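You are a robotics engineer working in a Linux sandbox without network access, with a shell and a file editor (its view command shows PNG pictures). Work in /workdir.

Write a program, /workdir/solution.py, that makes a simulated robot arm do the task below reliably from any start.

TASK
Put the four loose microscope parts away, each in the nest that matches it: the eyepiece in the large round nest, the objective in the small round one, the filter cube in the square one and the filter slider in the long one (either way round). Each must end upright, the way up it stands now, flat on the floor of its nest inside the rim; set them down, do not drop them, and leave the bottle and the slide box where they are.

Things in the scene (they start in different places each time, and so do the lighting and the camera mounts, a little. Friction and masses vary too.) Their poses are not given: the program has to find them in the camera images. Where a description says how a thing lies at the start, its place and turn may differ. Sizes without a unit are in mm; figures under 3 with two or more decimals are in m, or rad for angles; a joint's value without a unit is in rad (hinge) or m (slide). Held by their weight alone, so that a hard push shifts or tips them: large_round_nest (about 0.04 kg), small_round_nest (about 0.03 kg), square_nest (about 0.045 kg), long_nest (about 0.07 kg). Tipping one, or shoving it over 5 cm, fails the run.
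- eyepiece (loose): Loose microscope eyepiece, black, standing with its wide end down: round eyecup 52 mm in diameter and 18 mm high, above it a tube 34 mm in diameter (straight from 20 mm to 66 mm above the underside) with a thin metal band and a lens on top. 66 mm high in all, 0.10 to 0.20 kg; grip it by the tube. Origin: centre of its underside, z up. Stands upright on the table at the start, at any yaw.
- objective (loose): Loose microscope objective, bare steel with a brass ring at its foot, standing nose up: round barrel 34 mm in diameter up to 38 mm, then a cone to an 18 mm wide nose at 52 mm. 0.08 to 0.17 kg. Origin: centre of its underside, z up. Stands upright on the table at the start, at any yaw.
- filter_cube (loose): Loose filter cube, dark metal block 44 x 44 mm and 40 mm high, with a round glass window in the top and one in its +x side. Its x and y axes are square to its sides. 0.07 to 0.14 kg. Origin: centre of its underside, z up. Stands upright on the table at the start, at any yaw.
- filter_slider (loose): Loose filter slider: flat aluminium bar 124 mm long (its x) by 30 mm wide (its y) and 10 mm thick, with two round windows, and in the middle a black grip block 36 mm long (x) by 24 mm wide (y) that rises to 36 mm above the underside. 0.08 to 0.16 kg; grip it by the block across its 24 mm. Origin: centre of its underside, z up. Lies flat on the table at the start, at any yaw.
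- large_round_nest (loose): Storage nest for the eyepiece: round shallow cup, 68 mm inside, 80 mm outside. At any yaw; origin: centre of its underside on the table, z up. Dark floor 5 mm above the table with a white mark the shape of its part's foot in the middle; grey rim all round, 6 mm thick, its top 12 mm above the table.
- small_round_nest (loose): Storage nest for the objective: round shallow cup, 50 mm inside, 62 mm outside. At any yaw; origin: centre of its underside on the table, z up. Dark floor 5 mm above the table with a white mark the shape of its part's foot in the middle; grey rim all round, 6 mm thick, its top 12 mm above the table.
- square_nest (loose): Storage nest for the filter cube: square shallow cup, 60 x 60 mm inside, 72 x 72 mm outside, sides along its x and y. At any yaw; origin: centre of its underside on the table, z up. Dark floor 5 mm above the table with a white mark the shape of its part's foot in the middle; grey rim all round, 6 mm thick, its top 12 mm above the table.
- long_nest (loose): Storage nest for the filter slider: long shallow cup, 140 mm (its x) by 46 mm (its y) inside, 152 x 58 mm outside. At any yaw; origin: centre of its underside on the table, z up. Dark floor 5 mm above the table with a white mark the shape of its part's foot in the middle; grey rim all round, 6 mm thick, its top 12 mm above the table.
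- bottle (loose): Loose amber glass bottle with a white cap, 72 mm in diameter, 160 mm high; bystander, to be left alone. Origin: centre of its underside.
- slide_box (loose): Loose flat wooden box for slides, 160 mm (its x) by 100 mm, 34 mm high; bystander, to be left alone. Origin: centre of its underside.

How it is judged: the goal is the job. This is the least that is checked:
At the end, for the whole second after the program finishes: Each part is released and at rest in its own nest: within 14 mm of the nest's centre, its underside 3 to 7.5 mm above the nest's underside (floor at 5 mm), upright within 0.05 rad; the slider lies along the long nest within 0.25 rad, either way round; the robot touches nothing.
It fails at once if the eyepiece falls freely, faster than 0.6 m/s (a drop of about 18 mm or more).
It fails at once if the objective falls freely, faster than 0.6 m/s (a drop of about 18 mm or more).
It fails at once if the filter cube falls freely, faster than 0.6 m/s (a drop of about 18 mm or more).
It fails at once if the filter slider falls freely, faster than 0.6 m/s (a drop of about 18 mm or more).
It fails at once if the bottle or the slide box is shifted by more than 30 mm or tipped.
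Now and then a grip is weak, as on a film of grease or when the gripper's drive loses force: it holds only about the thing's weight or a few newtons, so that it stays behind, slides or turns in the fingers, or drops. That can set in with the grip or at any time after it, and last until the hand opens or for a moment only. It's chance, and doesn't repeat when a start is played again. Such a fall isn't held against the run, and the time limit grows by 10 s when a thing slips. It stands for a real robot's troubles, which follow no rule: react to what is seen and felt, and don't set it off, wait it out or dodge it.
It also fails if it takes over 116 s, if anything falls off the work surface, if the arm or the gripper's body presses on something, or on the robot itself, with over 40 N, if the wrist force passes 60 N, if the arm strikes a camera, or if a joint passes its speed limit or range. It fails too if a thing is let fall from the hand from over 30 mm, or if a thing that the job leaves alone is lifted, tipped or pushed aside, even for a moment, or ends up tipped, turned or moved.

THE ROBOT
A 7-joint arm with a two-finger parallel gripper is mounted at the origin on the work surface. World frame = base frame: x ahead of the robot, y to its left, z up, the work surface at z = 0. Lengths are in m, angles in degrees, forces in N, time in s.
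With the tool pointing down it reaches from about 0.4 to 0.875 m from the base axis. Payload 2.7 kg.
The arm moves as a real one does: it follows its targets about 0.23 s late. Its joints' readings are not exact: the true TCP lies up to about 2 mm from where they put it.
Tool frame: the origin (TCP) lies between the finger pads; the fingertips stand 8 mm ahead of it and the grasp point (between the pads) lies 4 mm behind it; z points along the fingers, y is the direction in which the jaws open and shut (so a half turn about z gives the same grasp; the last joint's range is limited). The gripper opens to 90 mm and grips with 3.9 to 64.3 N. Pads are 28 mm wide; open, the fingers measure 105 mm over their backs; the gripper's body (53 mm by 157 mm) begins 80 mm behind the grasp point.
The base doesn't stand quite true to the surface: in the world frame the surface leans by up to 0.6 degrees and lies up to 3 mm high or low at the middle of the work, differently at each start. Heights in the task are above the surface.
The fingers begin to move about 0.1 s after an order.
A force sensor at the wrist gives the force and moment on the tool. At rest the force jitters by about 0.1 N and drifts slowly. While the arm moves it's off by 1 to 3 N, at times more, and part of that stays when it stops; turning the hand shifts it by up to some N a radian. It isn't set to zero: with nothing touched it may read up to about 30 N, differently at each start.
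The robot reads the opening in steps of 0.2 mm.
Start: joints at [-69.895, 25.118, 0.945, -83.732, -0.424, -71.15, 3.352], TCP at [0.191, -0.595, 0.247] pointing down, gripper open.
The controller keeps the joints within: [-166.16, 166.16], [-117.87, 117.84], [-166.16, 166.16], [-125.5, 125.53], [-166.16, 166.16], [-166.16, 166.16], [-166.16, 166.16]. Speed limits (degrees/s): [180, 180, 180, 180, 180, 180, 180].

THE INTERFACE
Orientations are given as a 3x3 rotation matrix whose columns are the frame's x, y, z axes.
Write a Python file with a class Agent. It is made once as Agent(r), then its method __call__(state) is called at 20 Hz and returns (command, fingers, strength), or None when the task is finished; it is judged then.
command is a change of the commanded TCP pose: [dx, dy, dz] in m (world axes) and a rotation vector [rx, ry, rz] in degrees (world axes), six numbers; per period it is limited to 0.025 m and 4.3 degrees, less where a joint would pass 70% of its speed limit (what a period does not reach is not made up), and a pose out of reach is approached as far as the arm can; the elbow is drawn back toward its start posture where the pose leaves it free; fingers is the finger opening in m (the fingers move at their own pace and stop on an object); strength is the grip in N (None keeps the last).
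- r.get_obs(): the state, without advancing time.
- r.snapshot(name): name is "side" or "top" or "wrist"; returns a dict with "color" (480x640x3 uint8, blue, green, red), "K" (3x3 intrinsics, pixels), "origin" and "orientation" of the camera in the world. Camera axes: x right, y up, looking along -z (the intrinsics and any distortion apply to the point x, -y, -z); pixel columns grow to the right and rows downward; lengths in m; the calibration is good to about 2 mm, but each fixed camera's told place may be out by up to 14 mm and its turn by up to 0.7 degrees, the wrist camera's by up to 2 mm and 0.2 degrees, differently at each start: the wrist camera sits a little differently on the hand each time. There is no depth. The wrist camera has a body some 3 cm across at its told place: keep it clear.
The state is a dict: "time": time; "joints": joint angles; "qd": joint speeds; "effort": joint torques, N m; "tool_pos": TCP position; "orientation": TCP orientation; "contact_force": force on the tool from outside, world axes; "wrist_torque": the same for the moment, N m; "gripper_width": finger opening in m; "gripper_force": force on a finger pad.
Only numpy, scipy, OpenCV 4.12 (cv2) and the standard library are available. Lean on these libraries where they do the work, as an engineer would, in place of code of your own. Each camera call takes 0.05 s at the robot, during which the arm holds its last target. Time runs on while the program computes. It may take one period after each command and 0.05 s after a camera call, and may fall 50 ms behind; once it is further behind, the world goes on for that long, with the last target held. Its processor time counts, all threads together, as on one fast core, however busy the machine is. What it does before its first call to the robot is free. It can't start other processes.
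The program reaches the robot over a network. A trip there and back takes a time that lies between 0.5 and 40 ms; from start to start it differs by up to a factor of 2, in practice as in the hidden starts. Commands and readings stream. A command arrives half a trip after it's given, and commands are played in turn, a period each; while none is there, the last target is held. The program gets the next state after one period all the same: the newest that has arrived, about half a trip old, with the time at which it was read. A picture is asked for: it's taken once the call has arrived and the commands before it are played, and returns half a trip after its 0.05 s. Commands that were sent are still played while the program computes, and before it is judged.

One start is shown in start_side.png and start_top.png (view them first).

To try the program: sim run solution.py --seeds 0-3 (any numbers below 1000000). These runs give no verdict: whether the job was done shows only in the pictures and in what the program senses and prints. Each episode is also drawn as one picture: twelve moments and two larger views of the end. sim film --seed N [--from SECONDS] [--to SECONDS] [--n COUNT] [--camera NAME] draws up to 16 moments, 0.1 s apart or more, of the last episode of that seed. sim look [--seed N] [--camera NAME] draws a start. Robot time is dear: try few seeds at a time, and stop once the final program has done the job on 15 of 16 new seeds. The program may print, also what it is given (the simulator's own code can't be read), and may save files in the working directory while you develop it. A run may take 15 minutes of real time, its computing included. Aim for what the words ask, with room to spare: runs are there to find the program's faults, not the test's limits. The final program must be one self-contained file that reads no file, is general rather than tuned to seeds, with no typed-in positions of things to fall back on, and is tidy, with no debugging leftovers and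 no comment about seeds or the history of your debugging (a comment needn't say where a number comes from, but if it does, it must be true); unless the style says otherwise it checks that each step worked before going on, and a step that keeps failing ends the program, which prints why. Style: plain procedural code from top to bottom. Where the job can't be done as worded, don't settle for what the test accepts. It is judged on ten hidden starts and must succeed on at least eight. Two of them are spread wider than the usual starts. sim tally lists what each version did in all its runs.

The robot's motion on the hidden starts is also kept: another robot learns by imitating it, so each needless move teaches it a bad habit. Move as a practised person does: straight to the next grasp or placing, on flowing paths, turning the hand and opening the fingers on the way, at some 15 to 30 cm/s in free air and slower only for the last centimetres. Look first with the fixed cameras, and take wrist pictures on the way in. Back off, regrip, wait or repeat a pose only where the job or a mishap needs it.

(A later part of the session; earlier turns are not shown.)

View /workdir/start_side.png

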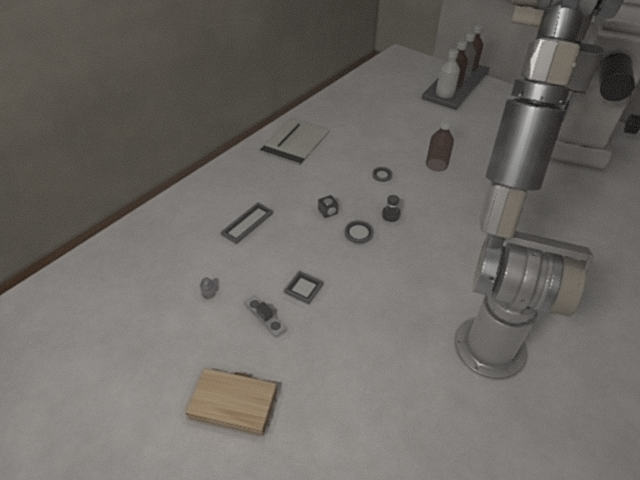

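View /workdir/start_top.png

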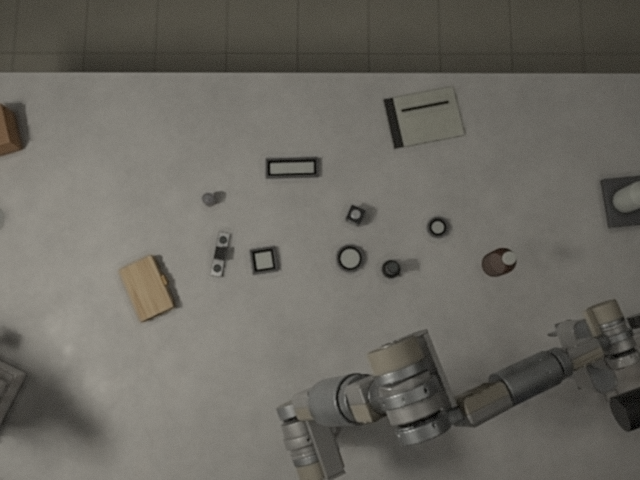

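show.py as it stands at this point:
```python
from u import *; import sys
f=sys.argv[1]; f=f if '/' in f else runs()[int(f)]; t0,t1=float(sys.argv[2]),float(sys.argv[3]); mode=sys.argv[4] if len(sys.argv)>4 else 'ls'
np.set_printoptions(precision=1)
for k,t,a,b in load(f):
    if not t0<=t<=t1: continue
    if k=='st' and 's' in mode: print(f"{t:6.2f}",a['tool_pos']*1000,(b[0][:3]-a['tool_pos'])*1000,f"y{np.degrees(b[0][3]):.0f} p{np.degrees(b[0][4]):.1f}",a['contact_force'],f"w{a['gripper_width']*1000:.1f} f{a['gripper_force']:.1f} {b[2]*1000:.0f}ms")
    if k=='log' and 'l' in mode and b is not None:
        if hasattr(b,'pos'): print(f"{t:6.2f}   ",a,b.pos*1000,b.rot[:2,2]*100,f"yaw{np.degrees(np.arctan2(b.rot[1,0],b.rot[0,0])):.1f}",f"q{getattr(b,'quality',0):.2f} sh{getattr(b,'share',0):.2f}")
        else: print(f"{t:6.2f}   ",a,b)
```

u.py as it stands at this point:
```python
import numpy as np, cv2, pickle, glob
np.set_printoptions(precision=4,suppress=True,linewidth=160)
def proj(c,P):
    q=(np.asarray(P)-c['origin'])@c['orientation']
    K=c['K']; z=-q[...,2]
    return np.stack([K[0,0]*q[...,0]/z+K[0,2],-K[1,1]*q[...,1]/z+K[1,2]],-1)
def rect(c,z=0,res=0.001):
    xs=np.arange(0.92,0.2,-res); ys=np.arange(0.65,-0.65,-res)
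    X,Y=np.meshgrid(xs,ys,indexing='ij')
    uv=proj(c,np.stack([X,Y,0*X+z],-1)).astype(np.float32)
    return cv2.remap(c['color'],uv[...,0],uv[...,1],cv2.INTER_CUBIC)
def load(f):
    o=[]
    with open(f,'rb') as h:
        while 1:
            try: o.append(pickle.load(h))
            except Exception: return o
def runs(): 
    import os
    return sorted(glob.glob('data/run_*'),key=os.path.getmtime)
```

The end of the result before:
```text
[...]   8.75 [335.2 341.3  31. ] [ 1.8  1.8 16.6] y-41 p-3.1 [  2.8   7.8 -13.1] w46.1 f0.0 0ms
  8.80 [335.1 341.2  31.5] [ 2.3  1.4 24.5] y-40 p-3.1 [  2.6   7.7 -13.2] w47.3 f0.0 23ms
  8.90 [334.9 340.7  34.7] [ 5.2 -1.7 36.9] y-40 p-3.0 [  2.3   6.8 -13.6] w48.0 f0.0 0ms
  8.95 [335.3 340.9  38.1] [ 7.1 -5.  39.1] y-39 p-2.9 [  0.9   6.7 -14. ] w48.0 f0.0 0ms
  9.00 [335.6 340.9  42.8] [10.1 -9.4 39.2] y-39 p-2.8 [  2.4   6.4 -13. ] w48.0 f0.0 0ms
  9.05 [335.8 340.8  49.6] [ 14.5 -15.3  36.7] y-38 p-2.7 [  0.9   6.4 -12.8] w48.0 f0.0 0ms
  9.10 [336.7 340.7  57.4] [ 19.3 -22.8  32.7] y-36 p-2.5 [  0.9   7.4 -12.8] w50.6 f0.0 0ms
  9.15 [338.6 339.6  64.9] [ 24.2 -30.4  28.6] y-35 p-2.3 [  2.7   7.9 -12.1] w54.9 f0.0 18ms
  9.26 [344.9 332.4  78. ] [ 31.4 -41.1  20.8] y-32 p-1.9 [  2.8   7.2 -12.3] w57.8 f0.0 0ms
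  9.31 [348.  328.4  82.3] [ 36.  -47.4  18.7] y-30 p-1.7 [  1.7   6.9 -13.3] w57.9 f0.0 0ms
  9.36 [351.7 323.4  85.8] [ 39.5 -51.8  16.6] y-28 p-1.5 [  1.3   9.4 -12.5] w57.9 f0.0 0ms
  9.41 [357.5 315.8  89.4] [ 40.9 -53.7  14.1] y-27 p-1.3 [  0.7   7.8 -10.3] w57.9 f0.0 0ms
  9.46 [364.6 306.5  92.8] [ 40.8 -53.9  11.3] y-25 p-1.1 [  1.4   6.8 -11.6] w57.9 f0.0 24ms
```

```bash
cd /workdir; for r in "10.9 11.6" "13.6 14.7" "17.4 18" "19.7 20.6" "23.1 23.7" "26.2 27.2"; do python3 show.py -1 $r s; echo; done; cat > crops.py <<'E'
from u import *; import sys, vis
f=sys.argv[1]; f=f if '/' in f else runs()[int(f)]; ts=[float(x) for x in sys.argv[2:]]
L=load(f); P=[(t,b) for k,t,a,b in L if k=='pic' and a=='wrist']
st=[a for k,t,a,b in L if k=='st'][0]; w=P[0][1]
mount={'K':w['K'],'origin':(w['origin']-st['tool_pos'])@st['orientation'],'orientation':st['orientation'].T@w['orientation']}
o=[]
for T in ts:
    t,p=min(P,key=lambda x:abs(x[0]-T)); im=cv2.resize(p['color'],None,fx=2,fy=2,interpolation=cv2.INTER_CUBIC)
    for k,tt,a,b in L:
        if k=='log' and tt==t and hasattr(b,'quality'):
            c=mount if a=='held' else p
            pts,_,_=vis.visible_edges(b.name,b.pos,b.rot,c,np.zeros((480,640),np.uint8))
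            for u,v in vis.project(c,pts@b.rot.T+b.pos): cv2.circle(im,(int(round(2*u+.5)),int(round(2*v+.5))),1,(0,0,255) if a=='held' else (0,255,0),-1)
    im=im[320:800,330:810].copy(); cv2.putText(im,f'{t:.2f}',(5,20),0,.7,(0,255,255),2); o.append(im)
while len(o)%4: o.append(0*o[0])
cv2.imwrite('m.png',np.vstack([np.hstack(o[i:i+4]) for i in range(0,len(o),4)]))
E
python3 crops.py -1 2.76 3.66 4.97 7.55 11.32 12.2 13.54 14.8 17.77 19.59 23.47 25.89
```

View /workdir/m.png

```text
 10.92 [441.3 203.1  26.4] [-0.9  1.9 -1.6] y-17 p0.0 [  1.7   6.6 -12.7] w45.0 f0.0 0ms
 10.97 [441.  203.4  26.1] [-0.6  1.7 -1.4] y-17 p0.0 [  1.5   7.  -12.8] w39.2 f0.0 0ms
 11.02 [440.7 203.8  25.9] [-0.4  1.3 -1.2] y-17 p0.0 [ 0.8  5.8 -9.1] w33.4 f23.0 0ms
 11.07 [440.6 203.9  26. ] [-0.2  1.2  0.2] y-17 p-0.0 [ 2.3  6.6 -9.5] w33.2 f30.0 6ms
 11.12 [440.4 204.   26. ] [-0.   1.1  3.3] y-17 p-0.0 [ 1.9  6.2 -8.4] w33.2 f30.0 0ms
 11.17 [440.2 204.1  26. ] [0.2 1.  8.2] y-17 p-0.0 [ 1.8  6.6 -8.4] w33.2 f30.0 0ms
 11.22 [439.9 204.2  26. ] [ 0.5  0.9 14.8] y-17 p-0.0 [  1.6   6.7 -10.1] w33.2 f30.0 0ms
 11.27 [439.6 204.3  26. ] [ 1.   0.4 23.1] y-17 p-0.0 [  1.6   6.5 -10.7] w33.2 f30.0 1ms
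 11.32 [438.7 204.1  26. ] [ 2.4 -0.4 30.8] y-17 p-0.0 [  1.9   6.9 -14.1] w33.2 f30.0 18ms
 11.43 [435.4 202.6  31.6] [ 8.6 -3.5 34.8] y-17 p-0.0 [  0.8   5.2 -16.6] w33.2 f30.0 0ms
 11.47 [436.5 202.9  36.5] [10.2 -7.9 32.8] y-17 p-0.2 [  1.5   6.6 -16.8] w33.2 f30.0 0ms
 11.53 [437.8 203.1  42.2] [ 12.8 -14.   29.2] y-17 p-0.3 [  1.    6.4 -16.1] w33.2 f30.0 0ms
 11.57 [439.  203.   48.6] [ 16.3 -21.6  24.3] y-17 p-0.4 [  1.2   6.9 -14.2] w33.2 f30.0 0ms

 13.65 [ 637.  -122.8   41.9] [ 0.1 -0.9 -9. ] y-17 p-1.9 [  0.9   6.7 -15. ] w33.2 f30.0 0ms
 13.70 [ 637.6 -123.    39.8] [-0.5 -0.8 -7.7] y-17 p-1.9 [  1.4   6.8 -14.7] w33.2 f30.0 0ms
 13.75 [ 638.  -123.3   38.2] [-1.1 -0.6 -6.9] y-17 p-1.9 [  1.3   7.1 -14.3] w33.2 f30.0 0ms
 13.80 [ 638.2 -123.4   37. ] [-1.4 -0.5 -6.4] y-17 p-1.9 [  1.    6.3 -14. ] w33.2 f30.0 0ms
 13.85 [ 638.5 -123.6   36.2] [-1.9 -0.3 -6.4] y-17 p-1.9 [  1.    6.9 -14.2] w33.2 f30.0 1ms
 13.90 [ 638.7 -123.7   35.4] [-2.3 -0.2 -6.3] y-17 p-1.9 [  1.    6.7 -14.2] w33.2 f30.0 1ms
 13.95 [ 639.  -123.9   34.8] [-2.8  0.  -6.4] y-17 p-1.9 [  0.7   6.8 -14.1] w33.2 f30.0 0ms
 14.00 [ 639.2 -124.    34.1] [-3.2  0.2 -6.5] y-17 p-1.9 [  1.3   7.2 -13.5] w33.2 f30.0 0ms
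 14.05 [ 638.8 -124.1   33.2] [-3.   0.3 -6.3] y-17 p-1.9 [  1.1   7.3 -14.2] w33.2 f30.0 0ms
 14.10 [ 638.1 -124.    32.1] [-2.4  0.3 -6. ] y-17 p-1.9 [  1.    7.2 -13.6] w33.2 f30.0 0ms
 14.15 [ 637.5 -124.    31. ] [-1.8  0.3 -5.7] y-17 p-1.9 [  1.2   7.7 -14.4] w33.2 f30.0 0ms
 14.20 [ 636.9 -124.    30.1] [-1.3  0.3 -5.5] y-17 p-1.9 [  1.3   7.  -14.3] w33.2 f30.0 0ms
 14.25 [ 636.5 -124.    29.2] [-0.8  0.3 -5.3] y-17 p-1.9 [  1.1   6.9 -11.6] w33.2 f30.0 0ms
 14.30 [ 636.8 -124.    28.9] [-1.1  0.4 -1. ] y-17 p-1.9 [ 0.8  7.7 -6.7] w33.2 f30.0 0ms
 14.35 [ 637.  -124.1   28.9] [-1.3  0.5 -0.9] y-17 p-1.9 [-0.1  7.7 -4.4] w33.2 f30.0 0ms
 14.40 [ 637.  -124.1   28.8] [-1.3  0.5 -0.8] y-17 p-1.9 [-0.5  7.8 -3.3] w33.2 f30.0 0ms
 14.45 [ 637.1 -124.2   28.8] [-1.3  0.5 -0.9] y-17 p-1.9 [-0.8  7.8 -3.1] w33.2 f30.0 0ms
 14.50 [ 637.  -124.2   28.5] [-1.3  0.5 -0.6] y-17 p-1.9 [  1.5   7.1 -13.2] w35.7 f0.0 0ms
 14.55 [ 636.5 -124.    28.1] [-0.8  0.3  1.2] y-17 p-1.9 [  1.4   6.9 -13.3] w40.5 f0.0 6ms
 14.60 [ 636.1 -123.8   27.9] [-0.4  0.2  4.5] y-17 p-1.9 [  1.2   7.1 -12.8] w46.1 f0.0 0ms
 14.65 [ 636.  -123.8   27.9] [-0.3  0.2  9.4] y-17 p-1.9 [  1.2   6.7 -12.7] w52.0 f0.0 0ms
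 14.70 [ 636.1 -123.8   27.9] [-0.3  0.1 16.1] y-17 p-1.9 [  1.4   6.8 -12.8] w55.9 f0.0 0ms

 17.43 [ 532.8 -433.2   41.9] [-0.3 -0.  -1.7] y-18 p0.0 [  1.2   6.9 -13. ] w45.0 f0.0 1ms
 17.48 [ 532.7 -433.3   41.7] [-0.2  0.2 -1.5] y-18 p0.0 [  1.5   7.  -13. ] w39.2 f0.0 0ms
 17.52 [ 532.7 -433.2   41.5] [-0.2  0.1 -1.4] y-18 p0.0 [  1.1   7.1 -12.4] w33.2 f1.9 0ms
 17.57 [ 532.7 -433.3   41.5] [-0.1  0.2  0.1] y-18 p-0.0 [  1.2   7.2 -11. ] w32.9 f30.0 7ms
 17.62 [ 532.7 -433.3   41.5] [-0.2  0.2  3.2] y-18 p-0.0 [ 0.9  7.6 -9.4] w32.9 f30.0 0ms
 17.68 [ 532.7 -433.3   41.5] [-0.2  0.2  8. ] y-18 p-0.0 [ 0.7  7.7 -8.4] w32.9 f30.0 1ms
 17.73 [ 532.7 -433.4   41.5] [-0.2  0.3 14.7] y-18 p-0.0 [ 0.5  7.8 -7.9] w32.9 f30.0 1ms
 17.77 [ 532.7 -433.4   41.5] [-0.1  0.7 23. ] y-18 p-0.0 [ 0.7  7.9 -7.3] w32.9 f30.0 17ms
 17.88 [ 531.9 -432.8   41.8] [ 1.5  3.3 36. ] y-18 p-0.0 [  1.9   7.2 -15.1] w32.9 f30.0 0ms
 17.93 [ 530.5 -431.6   43.3] [ 3.6  5.4 38.5] y-18 p-0.0 [  1.3   7.8 -14.7] w32.9 f30.0 0ms
 17.98 [ 529.2 -430.6   46.7] [ 6.   9.3 38.1] y-18 p-0.2 [  0.8   7.8 -14.7] w32.9 f30.0 0ms

 19.70 [ 534.3 -153.6   68.4] [ -1.6   1.4 -18.6] y-17 p-1.5 [  1.4   6.6 -15.1] w32.9 f30.0 0ms
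 19.75 [ 533.6 -153.2   64.2] [ -0.8   0.9 -14.5] y-17 p-1.4 [  0.4   6.6 -14.1] w32.9 f30.0 1ms
 19.80 [ 533.2 -153.    60.8] [ -0.5   0.8 -11.8] y-17 p-1.4 [  0.6   7.2 -14.5] w32.9 f30.0 0ms
 19.85 [ 533.1 -152.9   57.8] [-0.4  0.7 -9.6] y-17 p-1.4 [  0.8   6.3 -15.1] w32.9 f30.0 0ms
 19.90 [ 532.9 -152.8   55.4] [-0.2  0.7 -8. ] y-17 p-1.4 [  0.2   6.4 -14.3] w32.9 f30.0 0ms
 19.95 [ 532.8 -152.8   53.6] [-0.1  0.7 -6.8] y-17 p-1.4 [  1.2   6.2 -14.1] w32.9 f30.0 0ms
 20.00 [ 532.7 -152.7   52.1] [ 0.   0.7 -6.1] y-17 p-1.4 [  1.6   6.9 -14.4] w32.9 f30.0 0ms
 20.05 [ 532.7 -152.6   50.9] [ 0.   0.6 -5.7] y-17 p-1.4 [  1.2   6.5 -14.6] w32.9 f30.0 0ms
 20.10 [ 532.7 -152.5   49.9] [ 0.1  0.5 -5.4] y-17 p-1.4 [  1.7   6.4 -14.3] w32.9 f30.0 0ms
 20.15 [ 532.7 -152.5   49. ] [ 0.1  0.4 -5.3] y-17 p-1.4 [  1.5   6.5 -13.8] w32.9 f30.0 0ms
 20.20 [ 533.1 -152.6   48.4] [-0.3  0.5 -1. ] y-17 p-1.4 [ 1.9  6.7 -6.1] w32.9 f30.0 0ms
 20.25 [ 533.5 -152.7   48.2] [-0.7  0.6 -0.8] y-17 p-1.4 [ 1.7  7.5 -2. ] w32.9 f30.0 0ms
 20.30 [ 533.6 -152.7   48.2] [-0.9  0.7 -0.7] y-17 p-1.4 [ 1.4  7.9 -0.2] w32.9 f30.0 0ms
 20.35 [ 533.6 -152.7   48.1] [-0.8  0.7 -0.7] y-17 p-1.4 [ 1.3  7.1 -0.7] w32.9 f30.0 0ms
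 20.40 [ 533.2 -152.5   47.8] [-0.5  0.5 -0.4] y-17 p-1.4 [  0.9   6.9 -12.9] w35.4 f0.0 0ms
 20.45 [ 533.2 -152.4   47.8] [-0.4  0.3  1.1] y-17 p-1.4 [  1.1   7.  -13.1] w40.2 f0.0 8ms
 20.50 [ 533.2 -152.4   47.8] [-0.4  0.3  4.2] y-17 p-1.4 [  1.2   6.8 -13.2] w45.8 f0.0 0ms
 20.55 [ 533.2 -152.3   47.8] [-0.4  0.3  9. ] y-17 p-1.4 [  1.3   6.8 -13. ] w51.6 f0.0 0ms
 20.60 [ 533.1 -152.3   47.8] [-0.4  0.4 15.6] y-17 p-1.4 [  1.7   6.8 -12.7] w55.8 f0.0 0ms

 23.12 [688.9  71.   23.5] [-0.3 -1.1 -1.8] y-31 p0.0 [  1.8   7.4 -12.6] w54.9 f0.0 0ms
 23.17 [688.8  71.2  23.3] [-0.1 -1.4 -1.5] y-31 p0.0 [  1.7   7.4 -12.6] w49.1 f0.0 0ms
 23.22 [688.6  71.3  23.1] [-0.  -1.5 -1.4] y-31 p0.0 [  1.5   7.3 -10.6] w43.8 f30.0 0ms
 23.27 [688.7  71.4  23.2] [-0.1 -1.6 -0. ] y-31 p-0.0 [  1.6   6.9 -10.3] w43.8 f30.0 6ms
 23.32 [688.7  71.4  23.2] [-0.1 -1.6  3.1] y-31 p-0.0 [  1.7   6.9 -10.3] w43.8 f30.0 0ms
 23.37 [688.7  71.5  23.1] [-0.1 -1.7  8. ] y-31 p-0.0 [ 1.9  6.9 -9.8] w43.8 f30.0 0ms
 23.42 [688.8  71.7  23.2] [-0.2 -1.8 14.6] y-31 p-0.0 [ 1.8  6.8 -9.5] w43.8 f30.0 0ms
 23.47 [688.8  71.8  23.1] [-0.3 -1.6 22.9] y-31 p-0.0 [ 1.5  6.7 -8.7] w43.8 f30.0 20ms
 23.57 [687.1  71.5  23.9] [-0.1  1.6 35.5] y-31 p-0.0 [  2.6   7.5 -14.1] w43.8 f30.0 0ms
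 23.62 [685.8  71.1  25.9] [-0.2  4.9 37.6] y-31 p-0.0 [  2.8   7.6 -14. ] w43.8 f30.0 0ms
 23.68 [684.5  70.8  29.5] [-0.9  9.8 37.1] y-31 p0.2 [ -0.2   7.4 -15. ] w43.8 f30.0 0ms

 26.20 [495.5 459.3  42.9] [ 1.7 -5.2 -7.7] y-7 p0.7 [  0.4   6.2 -14.5] w43.8 f30.0 0ms
 26.25 [495.8 458.2  41.2] [ 1.5 -4.4 -6.8] y-7 p0.7 [  0.7   6.1 -13.2] w43.8 f30.0 0ms
 26.30 [496.4 457.   39.8] [ 1.1 -3.3 -6.2] y-7 p0.7 [  1.1   6.7 -14. ] w43.8 f30.0 0ms
 26.35 [496.9 456.   38.7] [ 0.5 -2.3 -5.8] y-7 p0.7 [  1.1   5.9 -13.6] w43.8 f30.0 0ms
 26.40 [497.4 455.1  37.8] [-0.  -1.3 -5.7] y-7 p0.7 [  1.5   5.7 -13.4] w43.8 f30.0 0ms
 26.45 [497.8 454.4  36.9] [-0.5 -0.5 -5.5] y-7 p0.7 [  1.1   6.1 -13.5] w43.8 f30.0 0ms
 26.50 [498.1 453.8  36.1] [-1.   0.3 -5.5] y-7 p0.7 [  1.3   6.3 -13.2] w43.8 f30.0 1ms
 26.55 [498.  453.7  35.2] [-1.1  0.7 -5.4] y-7 p0.7 [  1.1   6.6 -13.7] w43.8 f30.0 0ms
 26.60 [497.8 453.7  34.4] [-1.   0.9 -5.2] y-7 p0.7 [  0.6   6.7 -13. ] w43.8 f30.0 0ms
 26.65 [497.6 453.7  33.5] [-0.8  1.1 -5.2] y-7 p0.7 [  1.    6.8 -13.4] w43.8 f30.0 0ms
 26.70 [497.4 453.9  32.7] [-0.7  1.2 -5.1] y-7 p0.7 [  0.8   6.8 -13.7] w43.8 f30.0 0ms
 26.75 [497.3 454.1  31.9] [-0.6  1.2 -5. ] y-7 p0.7 [  0.8   6.  -13.7] w43.8 f30.0 0ms
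 26.80 [497.1 454.2  31.1] [-0.4  1.2 -4.9] y-7 p0.7 [  0.6   6.3 -13.4] w43.8 f30.0 0ms
 26.85 [497.  454.3  30.6] [-0.3  1.1 -1. ] y-7 p0.7 [-0.3  6.  -4.4] w43.8 f30.0 0ms
 26.90 [497.  454.4  30.6] [-0.3  1.1 -1. ] y-7 p0.7 [-1.3  4.9 -0.8] w43.8 f30.0 0ms
 26.95 [497.  454.4  30.6] [-0.3  1.1 -0.9] y-7 p0.7 [-0.9  4.9 -0.6] w43.8 f30.0 0ms
 27.00 [497.  454.3  30.6] [-0.3  1.1 -0.9] y-7 p0.7 [-0.2  5.4 -2.1] w43.8 f30.0 0ms
 27.05 [496.5 454.5  30. ] [ 0.2  1.  -0.4] y-7 p0.7 [  0.8   6.1 -12.5] w46.5 f0.0 0ms
 27.10 [496.  454.6  29.5] [0.6 0.9 1.5] y-7 p0.7 [  1.3   6.4 -13.1] w51.3 f0.0 6ms
 27.15 [495.7 454.6  29.2] [0.9 0.9 4.9] y-7 p0.7 [  1.    6.2 -12.9] w56.9 f0.0 0ms
 27.20 [495.6 454.5  29.1] [ 1.1  1.  10. ] y-7 p0.7 [  0.7   6.3 -12.7] w62.7 f0.0 0ms
```

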